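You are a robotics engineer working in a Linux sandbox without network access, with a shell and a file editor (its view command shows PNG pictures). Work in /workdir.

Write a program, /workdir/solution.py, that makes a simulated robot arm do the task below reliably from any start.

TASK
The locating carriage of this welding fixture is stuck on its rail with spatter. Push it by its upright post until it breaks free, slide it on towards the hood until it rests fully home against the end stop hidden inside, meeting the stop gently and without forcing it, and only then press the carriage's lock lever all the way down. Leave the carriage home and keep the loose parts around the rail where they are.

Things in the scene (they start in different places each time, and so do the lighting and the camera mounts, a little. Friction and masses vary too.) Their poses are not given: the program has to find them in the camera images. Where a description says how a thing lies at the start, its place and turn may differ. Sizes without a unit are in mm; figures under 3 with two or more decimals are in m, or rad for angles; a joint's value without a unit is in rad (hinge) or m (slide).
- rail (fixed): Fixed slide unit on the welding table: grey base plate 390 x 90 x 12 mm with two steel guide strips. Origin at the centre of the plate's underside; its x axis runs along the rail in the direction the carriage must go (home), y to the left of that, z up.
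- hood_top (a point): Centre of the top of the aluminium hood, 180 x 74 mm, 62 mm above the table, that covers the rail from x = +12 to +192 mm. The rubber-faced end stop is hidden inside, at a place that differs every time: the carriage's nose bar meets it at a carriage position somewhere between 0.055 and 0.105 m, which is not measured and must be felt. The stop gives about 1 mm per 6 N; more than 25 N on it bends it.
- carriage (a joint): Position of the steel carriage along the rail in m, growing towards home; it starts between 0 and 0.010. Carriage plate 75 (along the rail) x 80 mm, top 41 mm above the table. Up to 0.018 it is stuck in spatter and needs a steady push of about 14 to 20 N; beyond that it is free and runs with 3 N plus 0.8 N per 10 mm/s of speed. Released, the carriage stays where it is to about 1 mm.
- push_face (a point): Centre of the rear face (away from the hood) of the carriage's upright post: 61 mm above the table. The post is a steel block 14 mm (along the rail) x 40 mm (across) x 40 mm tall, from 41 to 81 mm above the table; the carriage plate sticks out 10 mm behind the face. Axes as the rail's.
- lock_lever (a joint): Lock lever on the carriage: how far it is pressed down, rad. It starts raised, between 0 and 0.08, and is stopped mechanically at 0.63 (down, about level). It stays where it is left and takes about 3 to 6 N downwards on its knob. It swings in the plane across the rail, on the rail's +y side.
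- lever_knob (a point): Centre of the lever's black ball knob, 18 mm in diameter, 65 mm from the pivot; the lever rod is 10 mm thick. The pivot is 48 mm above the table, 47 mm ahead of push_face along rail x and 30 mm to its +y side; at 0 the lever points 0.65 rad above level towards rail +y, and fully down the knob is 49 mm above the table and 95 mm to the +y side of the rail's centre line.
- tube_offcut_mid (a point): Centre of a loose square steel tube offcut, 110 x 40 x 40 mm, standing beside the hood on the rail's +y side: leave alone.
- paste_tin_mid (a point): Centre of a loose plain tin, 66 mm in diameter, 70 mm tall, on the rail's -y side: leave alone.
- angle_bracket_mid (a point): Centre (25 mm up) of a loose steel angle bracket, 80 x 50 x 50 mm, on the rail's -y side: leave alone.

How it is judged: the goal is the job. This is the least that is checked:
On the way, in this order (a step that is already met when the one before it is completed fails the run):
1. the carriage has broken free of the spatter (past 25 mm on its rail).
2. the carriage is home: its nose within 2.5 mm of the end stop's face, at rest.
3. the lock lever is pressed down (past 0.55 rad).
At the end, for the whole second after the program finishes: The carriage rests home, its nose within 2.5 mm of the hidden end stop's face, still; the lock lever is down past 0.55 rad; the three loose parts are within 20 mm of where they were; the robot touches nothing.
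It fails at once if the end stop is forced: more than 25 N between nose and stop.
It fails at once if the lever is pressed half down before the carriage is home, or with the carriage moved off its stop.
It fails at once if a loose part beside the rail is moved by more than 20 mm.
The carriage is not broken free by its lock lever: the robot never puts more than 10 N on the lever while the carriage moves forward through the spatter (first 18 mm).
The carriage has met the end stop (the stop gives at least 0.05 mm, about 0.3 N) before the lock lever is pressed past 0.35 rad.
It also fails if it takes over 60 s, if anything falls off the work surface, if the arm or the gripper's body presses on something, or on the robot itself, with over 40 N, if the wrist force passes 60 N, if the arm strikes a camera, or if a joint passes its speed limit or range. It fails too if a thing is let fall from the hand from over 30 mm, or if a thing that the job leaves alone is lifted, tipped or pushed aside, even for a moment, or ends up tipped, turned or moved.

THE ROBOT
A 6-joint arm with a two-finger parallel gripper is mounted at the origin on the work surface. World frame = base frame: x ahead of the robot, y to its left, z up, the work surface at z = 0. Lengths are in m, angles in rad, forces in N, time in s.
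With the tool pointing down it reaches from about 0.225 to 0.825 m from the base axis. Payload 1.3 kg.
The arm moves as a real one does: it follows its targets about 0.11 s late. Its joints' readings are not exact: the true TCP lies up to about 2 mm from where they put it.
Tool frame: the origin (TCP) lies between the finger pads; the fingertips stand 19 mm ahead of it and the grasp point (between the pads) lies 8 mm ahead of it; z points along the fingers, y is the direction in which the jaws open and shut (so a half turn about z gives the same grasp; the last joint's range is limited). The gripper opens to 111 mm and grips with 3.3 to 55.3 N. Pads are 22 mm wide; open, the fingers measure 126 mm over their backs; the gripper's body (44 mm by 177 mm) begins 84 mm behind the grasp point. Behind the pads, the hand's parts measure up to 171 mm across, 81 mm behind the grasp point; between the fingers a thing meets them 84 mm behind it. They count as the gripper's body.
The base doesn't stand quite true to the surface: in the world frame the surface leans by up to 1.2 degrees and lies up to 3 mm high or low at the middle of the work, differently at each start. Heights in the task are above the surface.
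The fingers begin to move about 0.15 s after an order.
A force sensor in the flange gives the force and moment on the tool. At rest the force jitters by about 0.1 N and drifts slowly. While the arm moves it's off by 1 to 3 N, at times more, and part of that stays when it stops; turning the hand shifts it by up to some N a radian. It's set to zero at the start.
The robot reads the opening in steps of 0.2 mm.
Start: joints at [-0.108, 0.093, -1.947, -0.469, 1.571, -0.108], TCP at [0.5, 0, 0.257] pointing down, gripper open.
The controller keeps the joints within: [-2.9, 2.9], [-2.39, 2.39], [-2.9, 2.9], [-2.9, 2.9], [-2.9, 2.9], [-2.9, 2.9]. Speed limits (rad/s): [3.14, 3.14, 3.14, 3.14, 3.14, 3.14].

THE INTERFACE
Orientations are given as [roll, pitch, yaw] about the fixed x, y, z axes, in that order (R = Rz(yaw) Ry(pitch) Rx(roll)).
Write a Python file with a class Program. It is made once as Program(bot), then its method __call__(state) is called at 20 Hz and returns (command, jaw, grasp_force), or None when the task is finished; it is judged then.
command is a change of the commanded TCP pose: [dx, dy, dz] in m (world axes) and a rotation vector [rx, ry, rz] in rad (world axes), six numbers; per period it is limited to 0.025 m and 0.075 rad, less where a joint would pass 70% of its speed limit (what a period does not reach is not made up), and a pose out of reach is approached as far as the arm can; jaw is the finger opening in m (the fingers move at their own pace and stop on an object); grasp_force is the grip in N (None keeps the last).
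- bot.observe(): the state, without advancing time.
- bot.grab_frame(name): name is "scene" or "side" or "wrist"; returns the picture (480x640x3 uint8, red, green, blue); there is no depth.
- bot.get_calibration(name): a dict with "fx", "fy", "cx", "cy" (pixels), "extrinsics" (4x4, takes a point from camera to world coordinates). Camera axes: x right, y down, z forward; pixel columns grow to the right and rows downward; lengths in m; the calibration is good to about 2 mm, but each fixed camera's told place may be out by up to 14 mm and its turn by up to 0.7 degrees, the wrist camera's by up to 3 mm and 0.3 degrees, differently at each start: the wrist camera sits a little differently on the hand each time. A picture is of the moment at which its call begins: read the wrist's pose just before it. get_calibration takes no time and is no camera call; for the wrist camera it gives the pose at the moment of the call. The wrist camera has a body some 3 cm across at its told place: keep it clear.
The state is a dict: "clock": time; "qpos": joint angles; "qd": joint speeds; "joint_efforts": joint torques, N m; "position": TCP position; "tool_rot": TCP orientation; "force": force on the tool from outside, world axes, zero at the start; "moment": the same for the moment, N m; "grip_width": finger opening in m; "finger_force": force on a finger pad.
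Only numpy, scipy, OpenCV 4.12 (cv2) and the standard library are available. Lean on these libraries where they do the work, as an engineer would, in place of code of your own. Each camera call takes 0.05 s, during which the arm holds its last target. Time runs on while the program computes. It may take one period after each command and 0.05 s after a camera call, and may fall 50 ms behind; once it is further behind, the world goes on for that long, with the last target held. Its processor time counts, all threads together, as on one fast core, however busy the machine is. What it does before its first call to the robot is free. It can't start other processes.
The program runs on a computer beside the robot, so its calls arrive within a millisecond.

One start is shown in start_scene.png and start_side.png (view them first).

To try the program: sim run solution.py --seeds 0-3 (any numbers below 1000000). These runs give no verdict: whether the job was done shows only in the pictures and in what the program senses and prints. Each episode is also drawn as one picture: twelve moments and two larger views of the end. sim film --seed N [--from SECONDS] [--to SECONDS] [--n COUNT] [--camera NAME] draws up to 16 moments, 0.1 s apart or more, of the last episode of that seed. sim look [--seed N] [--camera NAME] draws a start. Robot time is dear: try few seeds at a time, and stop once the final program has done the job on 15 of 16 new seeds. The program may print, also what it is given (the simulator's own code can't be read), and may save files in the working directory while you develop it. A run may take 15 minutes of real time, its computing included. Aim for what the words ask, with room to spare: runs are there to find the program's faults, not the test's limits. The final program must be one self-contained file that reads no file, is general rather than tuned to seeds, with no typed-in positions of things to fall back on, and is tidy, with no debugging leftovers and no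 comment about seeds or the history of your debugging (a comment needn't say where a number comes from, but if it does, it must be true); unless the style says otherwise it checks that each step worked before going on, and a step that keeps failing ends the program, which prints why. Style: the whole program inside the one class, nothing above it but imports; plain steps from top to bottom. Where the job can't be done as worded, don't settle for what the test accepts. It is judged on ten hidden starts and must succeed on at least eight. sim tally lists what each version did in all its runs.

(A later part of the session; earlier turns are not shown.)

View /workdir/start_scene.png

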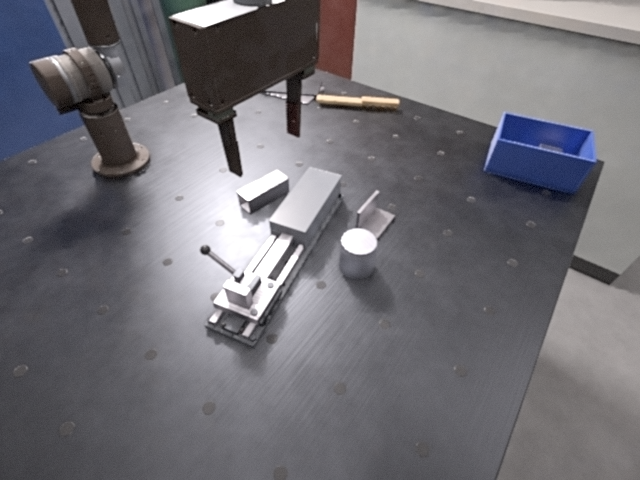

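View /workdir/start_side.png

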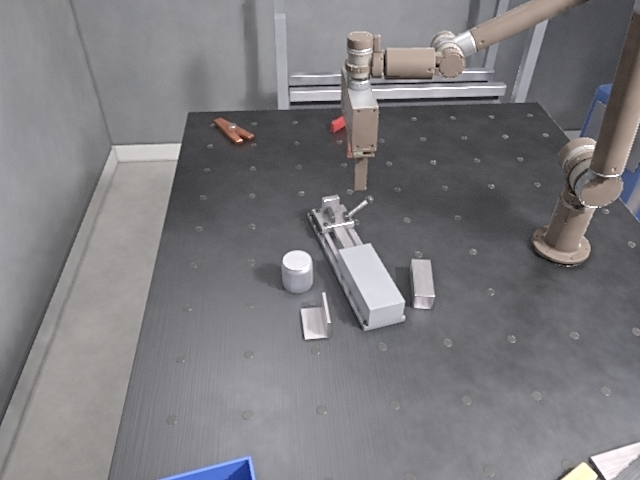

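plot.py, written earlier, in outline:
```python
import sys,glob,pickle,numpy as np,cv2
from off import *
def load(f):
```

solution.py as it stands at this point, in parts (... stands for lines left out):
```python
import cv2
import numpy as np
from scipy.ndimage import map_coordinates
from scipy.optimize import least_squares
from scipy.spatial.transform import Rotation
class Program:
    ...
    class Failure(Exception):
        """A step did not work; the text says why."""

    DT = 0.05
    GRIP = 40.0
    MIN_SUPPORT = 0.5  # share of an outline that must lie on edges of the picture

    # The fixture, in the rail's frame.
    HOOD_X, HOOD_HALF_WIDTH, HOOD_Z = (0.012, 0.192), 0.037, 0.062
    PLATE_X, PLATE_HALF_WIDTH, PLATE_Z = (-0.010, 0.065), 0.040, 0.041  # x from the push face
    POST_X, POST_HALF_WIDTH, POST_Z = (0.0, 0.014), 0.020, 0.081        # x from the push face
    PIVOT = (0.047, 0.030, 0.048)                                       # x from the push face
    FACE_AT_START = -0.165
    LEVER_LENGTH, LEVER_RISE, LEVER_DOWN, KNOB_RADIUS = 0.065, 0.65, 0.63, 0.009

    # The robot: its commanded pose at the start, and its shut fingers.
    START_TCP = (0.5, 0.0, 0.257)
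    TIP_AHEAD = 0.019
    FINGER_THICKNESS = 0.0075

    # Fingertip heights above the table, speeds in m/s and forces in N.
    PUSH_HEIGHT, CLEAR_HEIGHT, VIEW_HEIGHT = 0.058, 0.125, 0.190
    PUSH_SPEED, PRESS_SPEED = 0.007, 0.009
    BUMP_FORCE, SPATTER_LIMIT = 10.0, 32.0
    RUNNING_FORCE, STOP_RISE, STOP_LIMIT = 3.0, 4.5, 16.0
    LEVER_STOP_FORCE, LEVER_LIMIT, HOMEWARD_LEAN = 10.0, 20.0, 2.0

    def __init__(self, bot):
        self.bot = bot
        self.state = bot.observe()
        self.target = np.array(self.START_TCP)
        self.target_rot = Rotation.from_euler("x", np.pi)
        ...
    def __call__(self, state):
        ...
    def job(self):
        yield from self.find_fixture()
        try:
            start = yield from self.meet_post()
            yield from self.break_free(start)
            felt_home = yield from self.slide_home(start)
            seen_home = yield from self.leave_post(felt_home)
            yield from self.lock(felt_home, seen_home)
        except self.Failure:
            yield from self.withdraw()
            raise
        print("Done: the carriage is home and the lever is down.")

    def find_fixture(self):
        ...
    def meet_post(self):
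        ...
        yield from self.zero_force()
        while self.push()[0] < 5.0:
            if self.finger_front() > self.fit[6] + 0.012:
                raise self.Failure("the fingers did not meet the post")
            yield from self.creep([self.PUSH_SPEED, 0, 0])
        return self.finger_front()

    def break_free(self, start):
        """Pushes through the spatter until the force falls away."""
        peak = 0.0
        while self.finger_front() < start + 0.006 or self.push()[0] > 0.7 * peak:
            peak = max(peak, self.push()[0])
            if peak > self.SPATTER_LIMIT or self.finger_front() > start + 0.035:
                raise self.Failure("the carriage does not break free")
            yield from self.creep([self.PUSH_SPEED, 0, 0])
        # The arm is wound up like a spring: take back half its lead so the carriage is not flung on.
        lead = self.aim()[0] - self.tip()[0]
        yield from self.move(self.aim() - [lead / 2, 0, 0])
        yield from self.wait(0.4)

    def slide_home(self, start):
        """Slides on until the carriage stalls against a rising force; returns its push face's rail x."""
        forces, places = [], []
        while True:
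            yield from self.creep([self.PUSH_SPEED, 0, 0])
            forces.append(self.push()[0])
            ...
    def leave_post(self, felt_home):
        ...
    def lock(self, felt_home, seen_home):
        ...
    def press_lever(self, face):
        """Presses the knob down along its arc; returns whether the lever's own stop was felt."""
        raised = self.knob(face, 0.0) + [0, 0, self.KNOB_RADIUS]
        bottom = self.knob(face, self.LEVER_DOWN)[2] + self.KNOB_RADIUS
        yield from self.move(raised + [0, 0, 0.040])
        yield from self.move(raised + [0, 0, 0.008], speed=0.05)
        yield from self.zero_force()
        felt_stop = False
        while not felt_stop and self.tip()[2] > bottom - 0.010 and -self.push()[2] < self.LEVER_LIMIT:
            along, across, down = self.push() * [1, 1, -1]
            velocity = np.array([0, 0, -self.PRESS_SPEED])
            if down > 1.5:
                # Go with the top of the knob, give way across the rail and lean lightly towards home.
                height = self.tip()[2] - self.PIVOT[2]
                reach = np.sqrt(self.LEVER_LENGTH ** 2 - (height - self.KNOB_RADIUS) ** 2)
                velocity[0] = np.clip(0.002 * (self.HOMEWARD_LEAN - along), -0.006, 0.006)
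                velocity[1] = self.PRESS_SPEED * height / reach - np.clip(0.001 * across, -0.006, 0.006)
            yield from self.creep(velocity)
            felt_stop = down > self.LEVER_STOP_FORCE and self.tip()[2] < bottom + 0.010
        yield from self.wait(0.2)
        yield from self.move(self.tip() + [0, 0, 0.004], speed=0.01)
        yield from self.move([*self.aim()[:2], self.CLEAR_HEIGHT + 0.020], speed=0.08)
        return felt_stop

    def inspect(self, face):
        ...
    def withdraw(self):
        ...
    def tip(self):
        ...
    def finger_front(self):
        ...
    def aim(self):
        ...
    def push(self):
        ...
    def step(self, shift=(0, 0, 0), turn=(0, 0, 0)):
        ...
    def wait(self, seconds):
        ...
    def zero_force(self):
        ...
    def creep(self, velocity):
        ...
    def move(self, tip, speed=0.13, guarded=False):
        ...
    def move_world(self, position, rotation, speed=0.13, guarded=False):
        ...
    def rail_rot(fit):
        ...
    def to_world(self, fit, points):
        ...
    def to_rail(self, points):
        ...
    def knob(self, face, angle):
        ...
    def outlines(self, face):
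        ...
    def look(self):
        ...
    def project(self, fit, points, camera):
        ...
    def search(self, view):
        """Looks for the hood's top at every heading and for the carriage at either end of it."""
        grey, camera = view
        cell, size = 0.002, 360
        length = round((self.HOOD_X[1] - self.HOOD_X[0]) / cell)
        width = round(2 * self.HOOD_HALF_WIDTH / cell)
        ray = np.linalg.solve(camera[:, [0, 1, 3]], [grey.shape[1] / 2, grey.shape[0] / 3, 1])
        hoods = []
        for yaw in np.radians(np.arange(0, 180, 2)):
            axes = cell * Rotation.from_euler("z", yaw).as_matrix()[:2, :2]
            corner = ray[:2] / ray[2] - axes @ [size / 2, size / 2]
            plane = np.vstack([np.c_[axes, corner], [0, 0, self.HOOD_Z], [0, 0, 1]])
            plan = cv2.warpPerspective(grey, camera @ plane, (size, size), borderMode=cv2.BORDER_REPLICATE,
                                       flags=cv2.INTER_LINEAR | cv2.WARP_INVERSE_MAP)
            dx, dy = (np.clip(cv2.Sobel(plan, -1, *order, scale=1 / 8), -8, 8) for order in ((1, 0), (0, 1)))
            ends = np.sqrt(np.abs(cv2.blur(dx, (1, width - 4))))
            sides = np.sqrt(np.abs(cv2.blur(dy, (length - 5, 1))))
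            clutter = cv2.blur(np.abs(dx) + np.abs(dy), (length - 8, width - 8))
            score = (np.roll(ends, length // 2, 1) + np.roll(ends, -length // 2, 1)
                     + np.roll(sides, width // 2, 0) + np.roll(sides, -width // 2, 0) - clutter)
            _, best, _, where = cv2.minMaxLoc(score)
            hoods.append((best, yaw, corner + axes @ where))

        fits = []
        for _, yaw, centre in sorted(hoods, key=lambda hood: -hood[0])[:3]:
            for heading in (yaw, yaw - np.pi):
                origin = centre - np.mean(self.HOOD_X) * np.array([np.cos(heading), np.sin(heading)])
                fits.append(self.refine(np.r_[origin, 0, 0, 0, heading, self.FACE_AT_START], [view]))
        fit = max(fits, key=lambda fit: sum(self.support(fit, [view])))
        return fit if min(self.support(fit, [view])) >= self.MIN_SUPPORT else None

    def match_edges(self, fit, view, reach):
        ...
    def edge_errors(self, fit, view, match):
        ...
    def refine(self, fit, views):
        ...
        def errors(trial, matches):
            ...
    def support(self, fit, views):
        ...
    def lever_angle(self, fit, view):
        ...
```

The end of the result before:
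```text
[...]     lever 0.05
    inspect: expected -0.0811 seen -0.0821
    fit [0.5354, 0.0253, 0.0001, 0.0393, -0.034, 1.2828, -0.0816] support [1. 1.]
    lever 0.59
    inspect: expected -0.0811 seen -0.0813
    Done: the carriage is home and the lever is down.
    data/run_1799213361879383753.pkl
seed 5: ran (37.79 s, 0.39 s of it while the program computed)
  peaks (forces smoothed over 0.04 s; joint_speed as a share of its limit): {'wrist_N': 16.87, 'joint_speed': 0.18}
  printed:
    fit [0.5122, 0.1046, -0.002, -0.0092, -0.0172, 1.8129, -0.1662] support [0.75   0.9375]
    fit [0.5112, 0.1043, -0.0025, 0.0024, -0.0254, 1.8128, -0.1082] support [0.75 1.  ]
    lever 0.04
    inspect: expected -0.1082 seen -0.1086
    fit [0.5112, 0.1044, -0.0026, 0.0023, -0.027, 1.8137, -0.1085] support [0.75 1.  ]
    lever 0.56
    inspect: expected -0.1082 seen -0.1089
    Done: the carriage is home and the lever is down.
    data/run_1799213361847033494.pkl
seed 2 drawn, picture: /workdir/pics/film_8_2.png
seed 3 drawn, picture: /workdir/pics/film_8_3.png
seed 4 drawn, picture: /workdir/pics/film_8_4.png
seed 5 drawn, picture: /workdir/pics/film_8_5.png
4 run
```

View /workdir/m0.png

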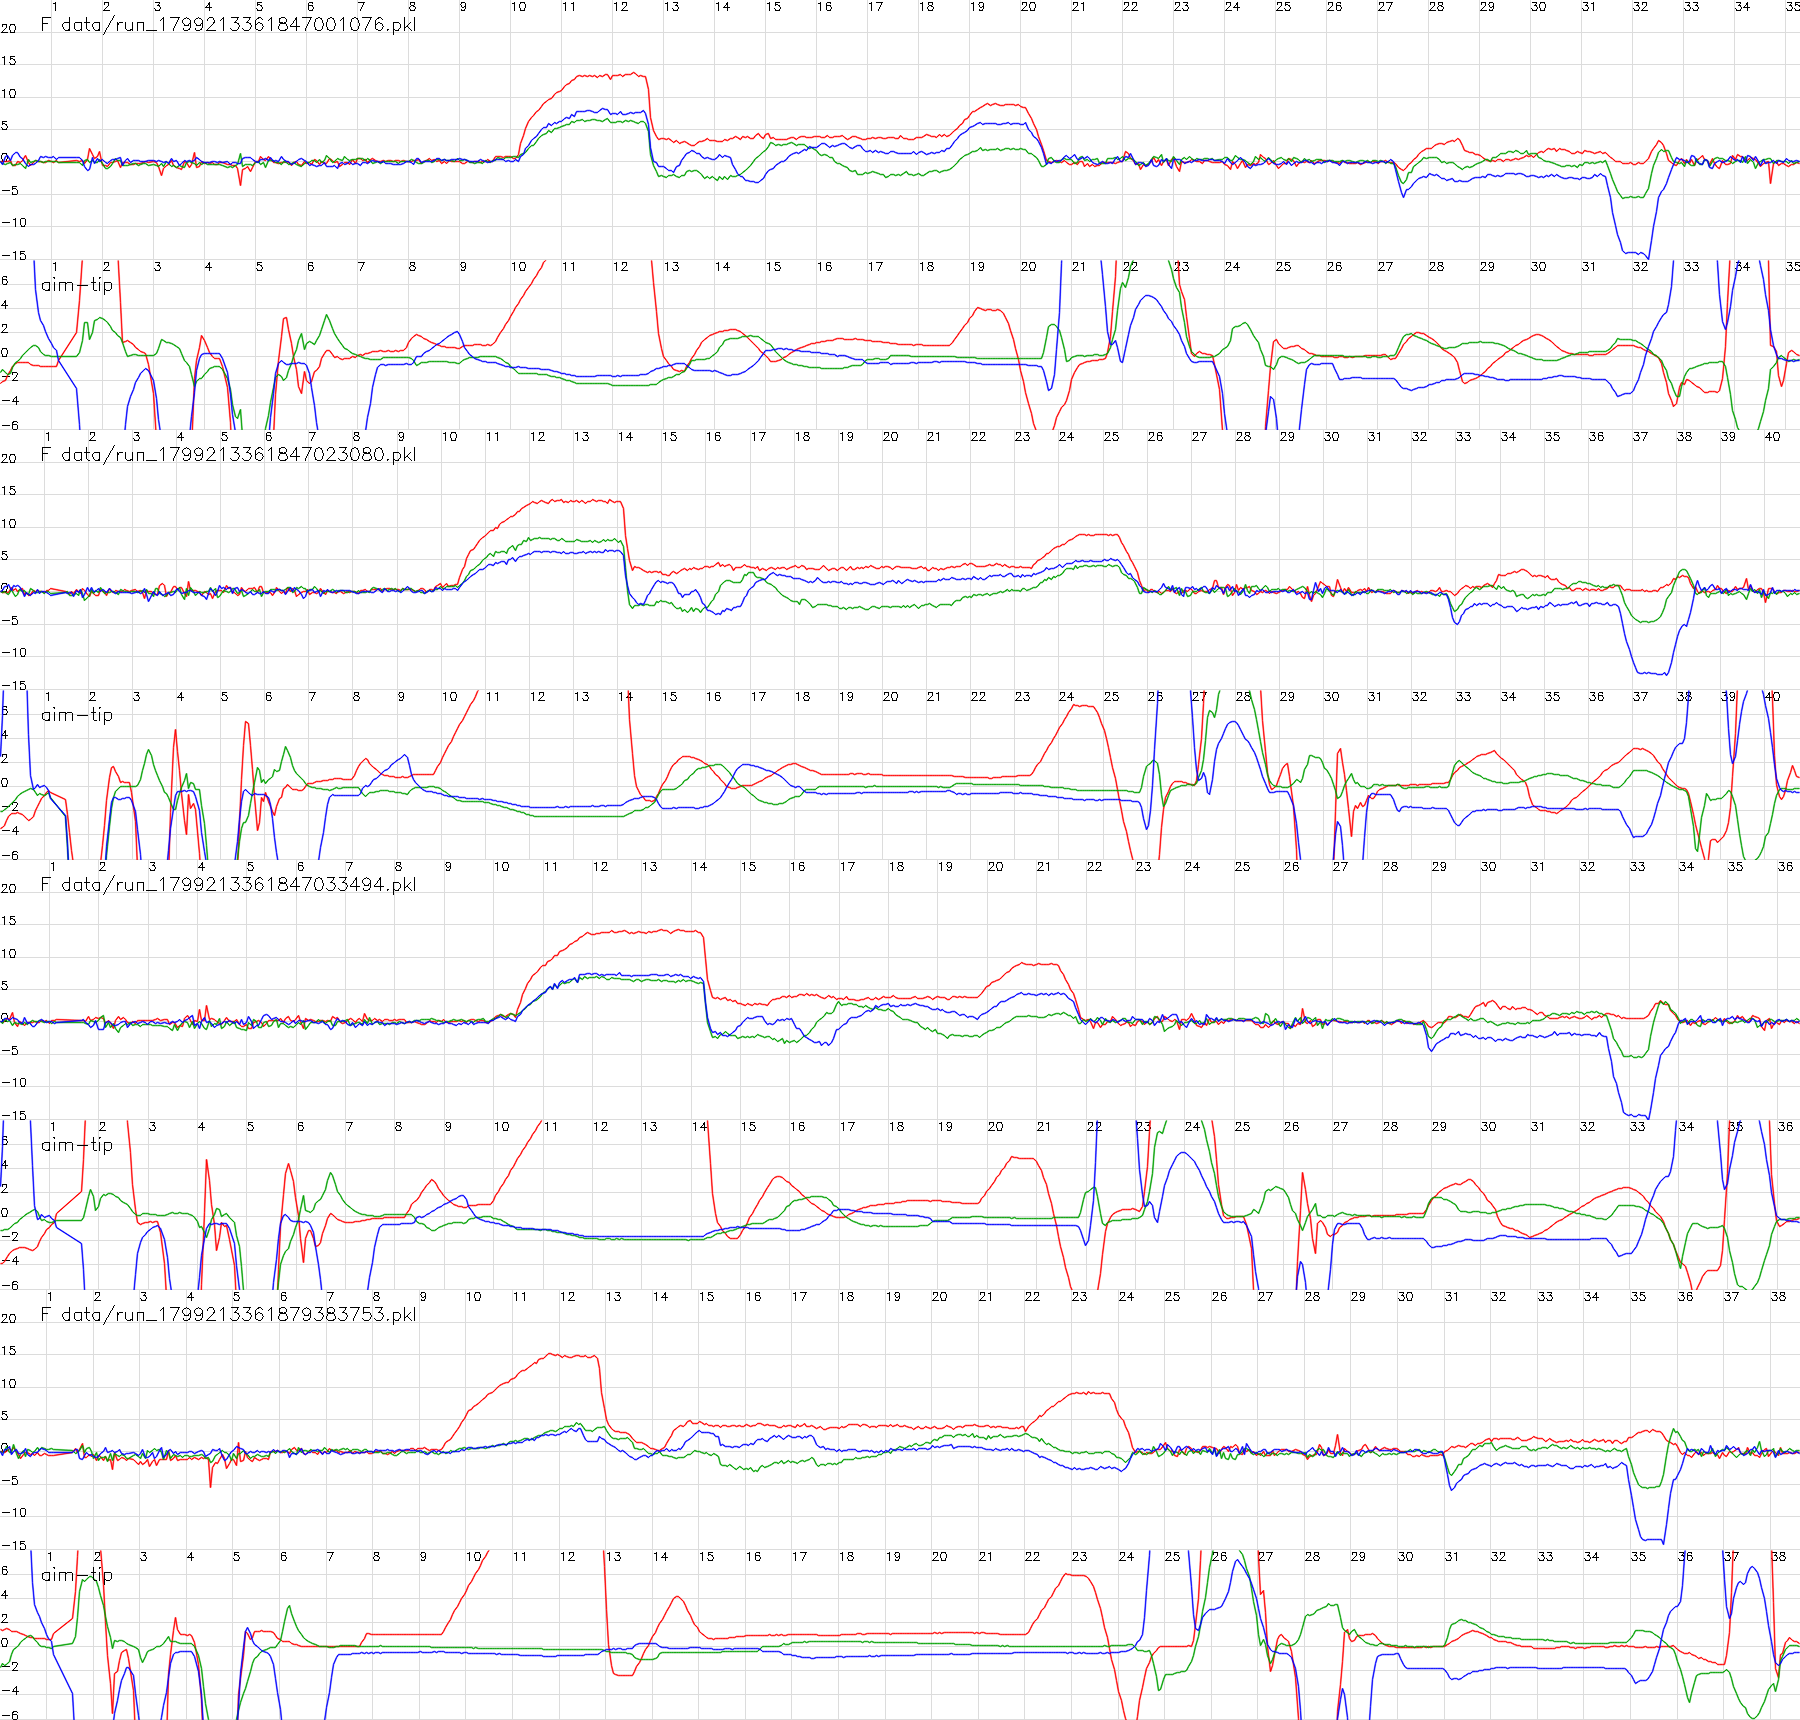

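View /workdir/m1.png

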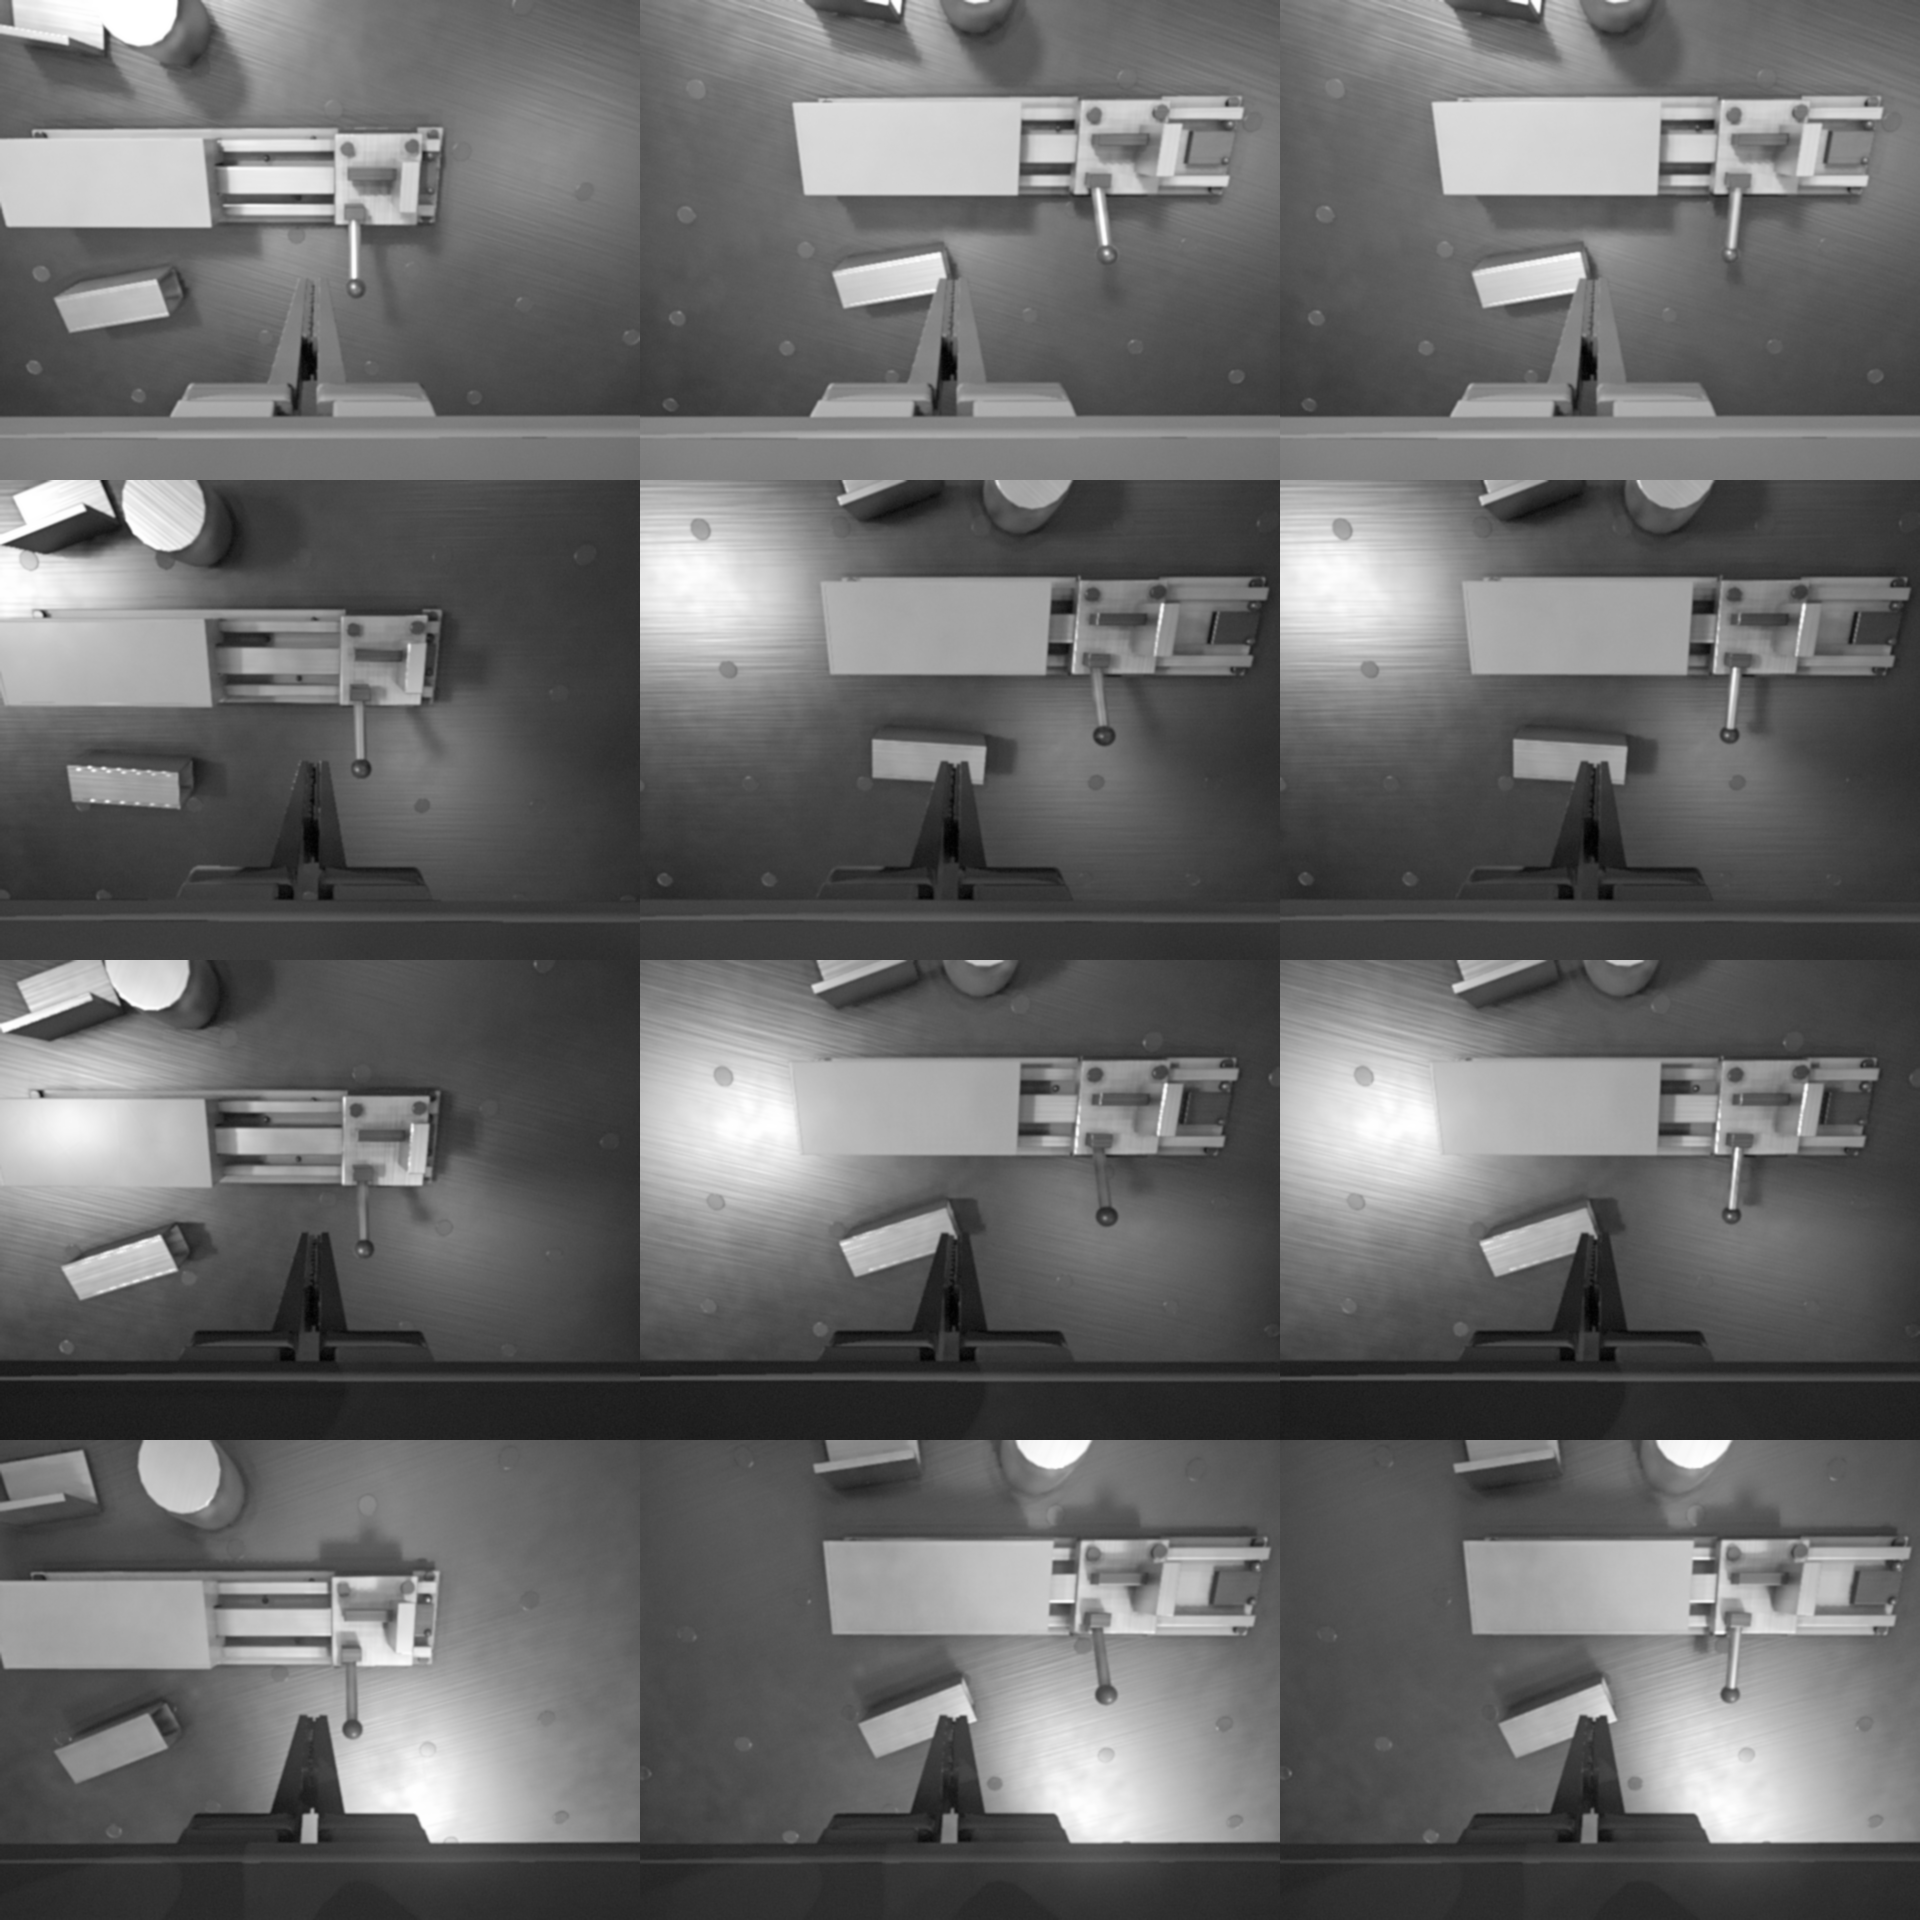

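```bash
cd /workdir; cat > stats.py <<'E'
from plot import *
for f in sorted(glob.glob('data/run*'))[-int(sys.argv[1]):]:
    log,views,t,ph,tip,aim,F=load(f)
    b=np.where(ph=='break_free')[0]; s=np.where(ph=='slide_home')[0]; L=np.where(ph=='lock')[0]
    if not len(L): print(f,'INCOMPLETE');continue
    c=L[(F[L,2]<-1.5)&(tip[L,2]<104)]; e=c[np.argmin(F[c,2])]
    print(f[-10:-4],'T%.0f seen0 %.1f felt0 %.1f spat %.1f jump-to %.0f travel %.0f stopF %.1f | contact z %.1f stop z %.1f y %.1f dx %.1f..%.1f Fx %.1f..%.1f Fz %.1f'%(t[-1],p.fit[6]*1e3,tip[b[0],0]+7.5,F[b,0].max(),tip[b[-1],0]-tip[b[0],0],tip[s[-1],0]-tip[b[0],0],F[s,0].max(),tip[c[0],2],tip[e,2],tip[e,1],(tip[c,0]-tip[s[-1],0]-54.5).min(),(tip[c,0]-tip[s[-1],0]-54.5).max(),F[c,0].min(),F[c,0].max(),F[e,2]))
E
python3 stats.py 4
cat > cal.py <<'E'
from plot import *
from scipy.optimize import least_squares
D=[]
for f in sorted(glob.glob('data/run*'))[:5]:
    log,views,*_=load(f); vs=[v[1] for v in views]; f0=p.fit.copy(); item=[]
    tip=_[2]; home=tip[np.where(_[1]=='slide_home')[0][-1],0]/1e3+.0075
    for i,v in enumerate(vs):
        g=p.refine(np.r_[f0[:6],f0[6] if i<3 else home],[v]); item.append((v,p.match_edges(g,v,3),g))
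    D.append((f0,home,item))
def res(x,usek):
    h,w,pl,pw,ol,ow,k=x[:7]*1e-3; out=[x[:7]*1e-3]
    p.HOOD_X=(.012-h,.192+h);p.HOOD_HALF_WIDTH=.037+w;p.PLATE_X=(-.01-pl,.065+pl);p.PLATE_HALF_WIDTH=.04+pw;p.POST_X=(-ol,.014+ol);p.POST_HALF_WIDTH=.02+ow
    for j,(f0,home,item) in enumerate(D):
        y=x[7+8*j:15+8*j]
        for i,(v,m,g) in enumerate(item):
            u=(m[1]-[321,237])/348; m2=(m[0],[321,237]+348*u*(1+usek*k*(u**2).sum(1,keepdims=True)),m[2])
            out.append(p.edge_errors(np.r_[y[:6],y[6] if i<3 else y[7]],v,m2)[m[2]])
    return np.concatenate(out)
for usek in(0,1):
    r=least_squares(res,np.concatenate([np.zeros(7)]+[np.r_[a,b] for a,b,_ in D]),args=(usek,),loss='cauchy',f_scale=.5,x_scale='jac',max_nfev=30)
    print(r.cost,r.x[:7]);print(r.x[7:].reshape(-1,8))
E
python3 cal.py
```

```text
001076 T35 seen0 -159.9 felt0 -160.4 spat 13.7 jump-to 19 travel 54 stopF 9.0 | contact z 94.9 stop z 57.0 y 99.0 dx -0.1..8.6 Fx -1.3..3.5 Fz -15.1
023080 T41 seen0 -164.5 felt0 -164.5 spat 14.3 jump-to 25 travel 84 stopF 8.9 | contact z 94.5 stop z 58.9 y 98.0 dx -0.5..4.4 Fx -0.6..3.5 Fz -13.0
033494 T36 seen0 -166.2 felt0 -166.8 spat 14.3 jump-to 26 travel 59 stopF 9.1 | contact z 94.2 stop z 60.1 y 96.8 dx -0.6..6.7 Fx -0.8..3.3 Fz -15.2
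383753 T39 seen0 -158.6 felt0 -159.2 spat 15.2 jump-to 21 travel 78 stopF 9.1 | contact z 97.1 stop z 61.2 y 99.3 dx 0.0..3.4 Fx -0.5..3.4 Fz -14.2
85.14635407273099 [ 1.3826  0.2507 -0.5936 -0.2562 -0.016  -0.4007  0.    ]
[[ 0.5917  0.0403 -0.0022  0.024  -0.007   1.5213 -0.1635 -0.0974]
 [ 0.5095  0.0742 -0.0031 -0.0073 -0.0108  1.8739 -0.1608 -0.1074]
 [ 0.6345 -0.0626 -0.0032  0.0047 -0.0163  1.5588 -0.165  -0.0818]
 [ 0.5113  0.1041 -0.0032  0.0004 -0.0009  1.8155 -0.1666 -0.1088]
 [ 0.536   0.0241  0.0003  0.0138  0.0021  1.2802 -0.1593 -0.0819]]
83.58100691623734 [ 1.3352  0.2531 -0.5827 -0.257  -0.012  -0.401   7.4398]
[[ 0.5918  0.0403 -0.0015  0.024  -0.0071  1.5213 -0.1634 -0.0973]
 [ 0.5098  0.0741 -0.0023 -0.0076 -0.0098  1.8741 -0.1606 -0.1073]
 [ 0.6348 -0.0627 -0.0022  0.0043 -0.0137  1.5592 -0.1648 -0.0817]
 [ 0.5115  0.1041 -0.0023  0.0003 -0.0002  1.8157 -0.1665 -0.1087]
 [ 0.5362  0.0241  0.001   0.0147  0.0014  1.2803 -0.1593 -0.0819]]
```

```bash
cd /workdir; cat > ed.py <<'E'
s=open('solution.py').read()
def R(a,b):
    global s
    assert a in s,a
    s=s.replace(a,b)
a=s.index("    # The fixture, in the rail's frame."); b=s.index("    FACE_AT_START")
s=s[:a]+'''    # The fixture in the rail's frame; plate, post and pivot count their x from the push face.
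    # The outlines are those seen in pictures, up to 1.5 mm off the nominal ones.
    HOOD_X, HOOD_HALF_WIDTH, HOOD_Z = (0.0106, 0.1934), 0.0372, 0.062
    PLATE_X, PLATE_HALF_WIDTH, PLATE_Z = (-0.0094, 0.0644), 0.0397, 0.041
    POST_X, POST_HALF_WIDTH, POST_Z = (0.0, 0.014), 0.0196, 0.081
    PIVOT = (0.047, 0.030, 0.048)
'''+s[b:]
R("LEVER_STOP_FORCE, LEVER_LIMIT, HOMEWARD_LEAN = 10.0, 20.0, 2.0","LEVER_STOP_FORCE, LEVER_LIMIT = 10.0, 20.0")
R("raised = self.knob(face, 0.0) + [0, 0, self.KNOB_RADIUS]","raised = self.knob(face, 0.0) + [0, -0.002, self.KNOB_RADIUS]")
R('''                # Go with the top of the knob, give way across the rail and lean lightly towards home.
''','''                # Go with the top of the knob and give way across the rail. Along it, lean lightly
                # towards home, but never so far that the fingers leave the knob.
''')
R('''                velocity[0] = np.clip(0.002 * (self.HOMEWARD_LEAN - along), -0.006, 0.006)
''','''                offset = self.aim()[0] - raised[0]
                lean = np.clip(offset + 0.001 * (0.2 * down - along) * self.DT, -0.002, 0.002)
                velocity[0] = (lean - offset) / self.DT
''')
R('''        length = round((self.HOOD_X[1] - self.HOOD_X[0]) / cell)
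''','''        length = round(np.ptp(self.HOOD_X) / cell)
''')
open('solution.py','w').write(s)
E
python3 ed.py; cat solution.py wrap.txt > dev.py; sim run dev.py --seeds 3,6,7,8; python3 plot.py 4; python3 stats.py 4
```

View /workdir/m0.png

```text
seed 3: ran (36.85 s, 0.3 s of it while the program computed)
  peaks (forces smoothed over 0.04 s; joint_speed as a share of its limit): {'wrist_N': 16.1, 'joint_speed': 0.19}
  printed:
    fit [0.5099, 0.0746, -0.003, -0.0093, -0.0128, 1.8719, -0.1611] support [0.84375 0.84375]
    fit [0.5091, 0.0741, -0.0041, -0.0018, -0.0176, 1.8735, -0.1076] support [0.8125 0.9375]
    lever 0.05
    inspect: expected -0.1083 seen -0.1080
    fit [0.509, 0.074, -0.0039, -0.0017, -0.017, 1.8743, -0.1077] support [0.8125 0.9375]
    lever 0.62
    inspect: expected -0.1083 seen -0.1082
    Done: the carriage is home and the lever is down.
    data/run_1799213453180724148.pkl
seed 6: ran (44.58 s, 0.57 s of it while the program computed)
  peaks (forces smoothed over 0.04 s; joint_speed as a share of its limit): {'wrist_N': 15.04, 'joint_speed': 0.19}
  printed:
    fit [0.591, 0.0556, 0.0036, 0.0177, -0.0098, 1.6147, -0.1616] support [0.84375 0.9375 ]
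    fit [0.5902, 0.0558, 0.0016, 0.0243, -0.0245, 1.6151, -0.0634] support [1.     0.9375]
    lever 0.05
    inspect: expected -0.0628 seen -0.0638
    fit [0.5903, 0.0558, 0.0017, 0.0249, -0.0245, 1.6151, -0.0635] support [1. 1.]
    lever 0.59
    inspect: expected -0.0628 seen -0.0639
    Done: the carriage is home and the lever is down.
    data/run_1799213453288660867.pkl
seed 7: ran (40.26 s, 0.31 s of it while the program computed)
  peaks (forces smoothed over 0.04 s; joint_speed as a share of its limit): {'wrist_N': 14.07, 'joint_speed': 0.18}
  printed:
    fit [0.59, 0.1771, 0.0047, 0.0009, -0.0131, 1.6389, -0.1595] support [0.84375 0.9375 ]
    fit [0.5893, 0.178, 0.0025, 0.0084, -0.0319, 1.6398, -0.0976] support [0.875  0.9375]
    lever 0.09
    inspect: expected -0.0981 seen -0.0974
    fit [0.5896, 0.1779, 0.0027, 0.0059, -0.0292, 1.6396, -0.0975] support [0.875  0.9375]
    lever 0.61
    inspect: expected -0.0981 seen -0.0974
    Done: the carriage is home and the lever is down.
    data/run_1799213453301328597.pkl
seed 8: ran (43.21 s, 0.36 s of it while the program computed)
  peaks (forces smoothed over 0.04 s; joint_speed as a share of its limit): {'wrist_N': 15.84, 'joint_speed': 0.19}
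  printed:
    fit [0.5163, -0.0151, -0.0005, -0.0002, 0.0004, 1.313, -0.1672] support [0.78125 0.8125 ]
    fit [0.5154, -0.0149, -0.0012, 0.0069, -0.0128, 1.3148, -0.0691] support [1.    0.875]
    lever 0.0
    inspect: expected -0.0695 seen -0.0696
    fit [0.5154, -0.0149, -0.0009, 0.0077, -0.0109, 1.3141, -0.069] support [1.    0.875]
    lever 0.54
    inspect: expected -0.0695 seen -0.0695
    Done: the carriage is home and the lever is down.
    data/run_1799213453382769883.pkl
seed 3 drawn, picture: /workdir/pics/film_12_3.png
seed 6 drawn, picture: /workdir/pics/film_12_6.png
seed 7 drawn, picture: /workdir/pics/film_12_7.png
seed 8 drawn, picture: /workdir/pics/film_12_8.png
4 run
724148 T36 seen0 -161.1 felt0 -162.1 spat 13.5 jump-to 18 travel 54 stopF 8.8 | contact z 94.8 stop z 56.0 y 97.4 dx -0.8..0.1 Fx -2.1..1.7 Fz -14.7
660867 T43 seen0 -161.6 felt0 -161.7 spat 12.9 jump-to 21 travel 99 stopF 9.0 | contact z 93.6 stop z 54.9 y 97.5 dx -0.1..0.4 Fx -0.7..2.2 Fz -13.1
328597 T39 seen0 -159.5 felt0 -161.6 spat 13.1 jump-to 22 travel 63 stopF 8.6 | contact z 92.0 stop z 54.8 y 96.1 dx -0.4..0.1 Fx -0.2..1.7 Fz -13.5
769883 T42 seen0 -167.2 felt0 -168.2 spat 13.0 jump-to 27 travel 99 stopF 8.8 | contact z 95.0 stop z 57.8 y 96.6 dx -0.2..0.5 Fx -1.0..1.8 Fz -15.5
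```

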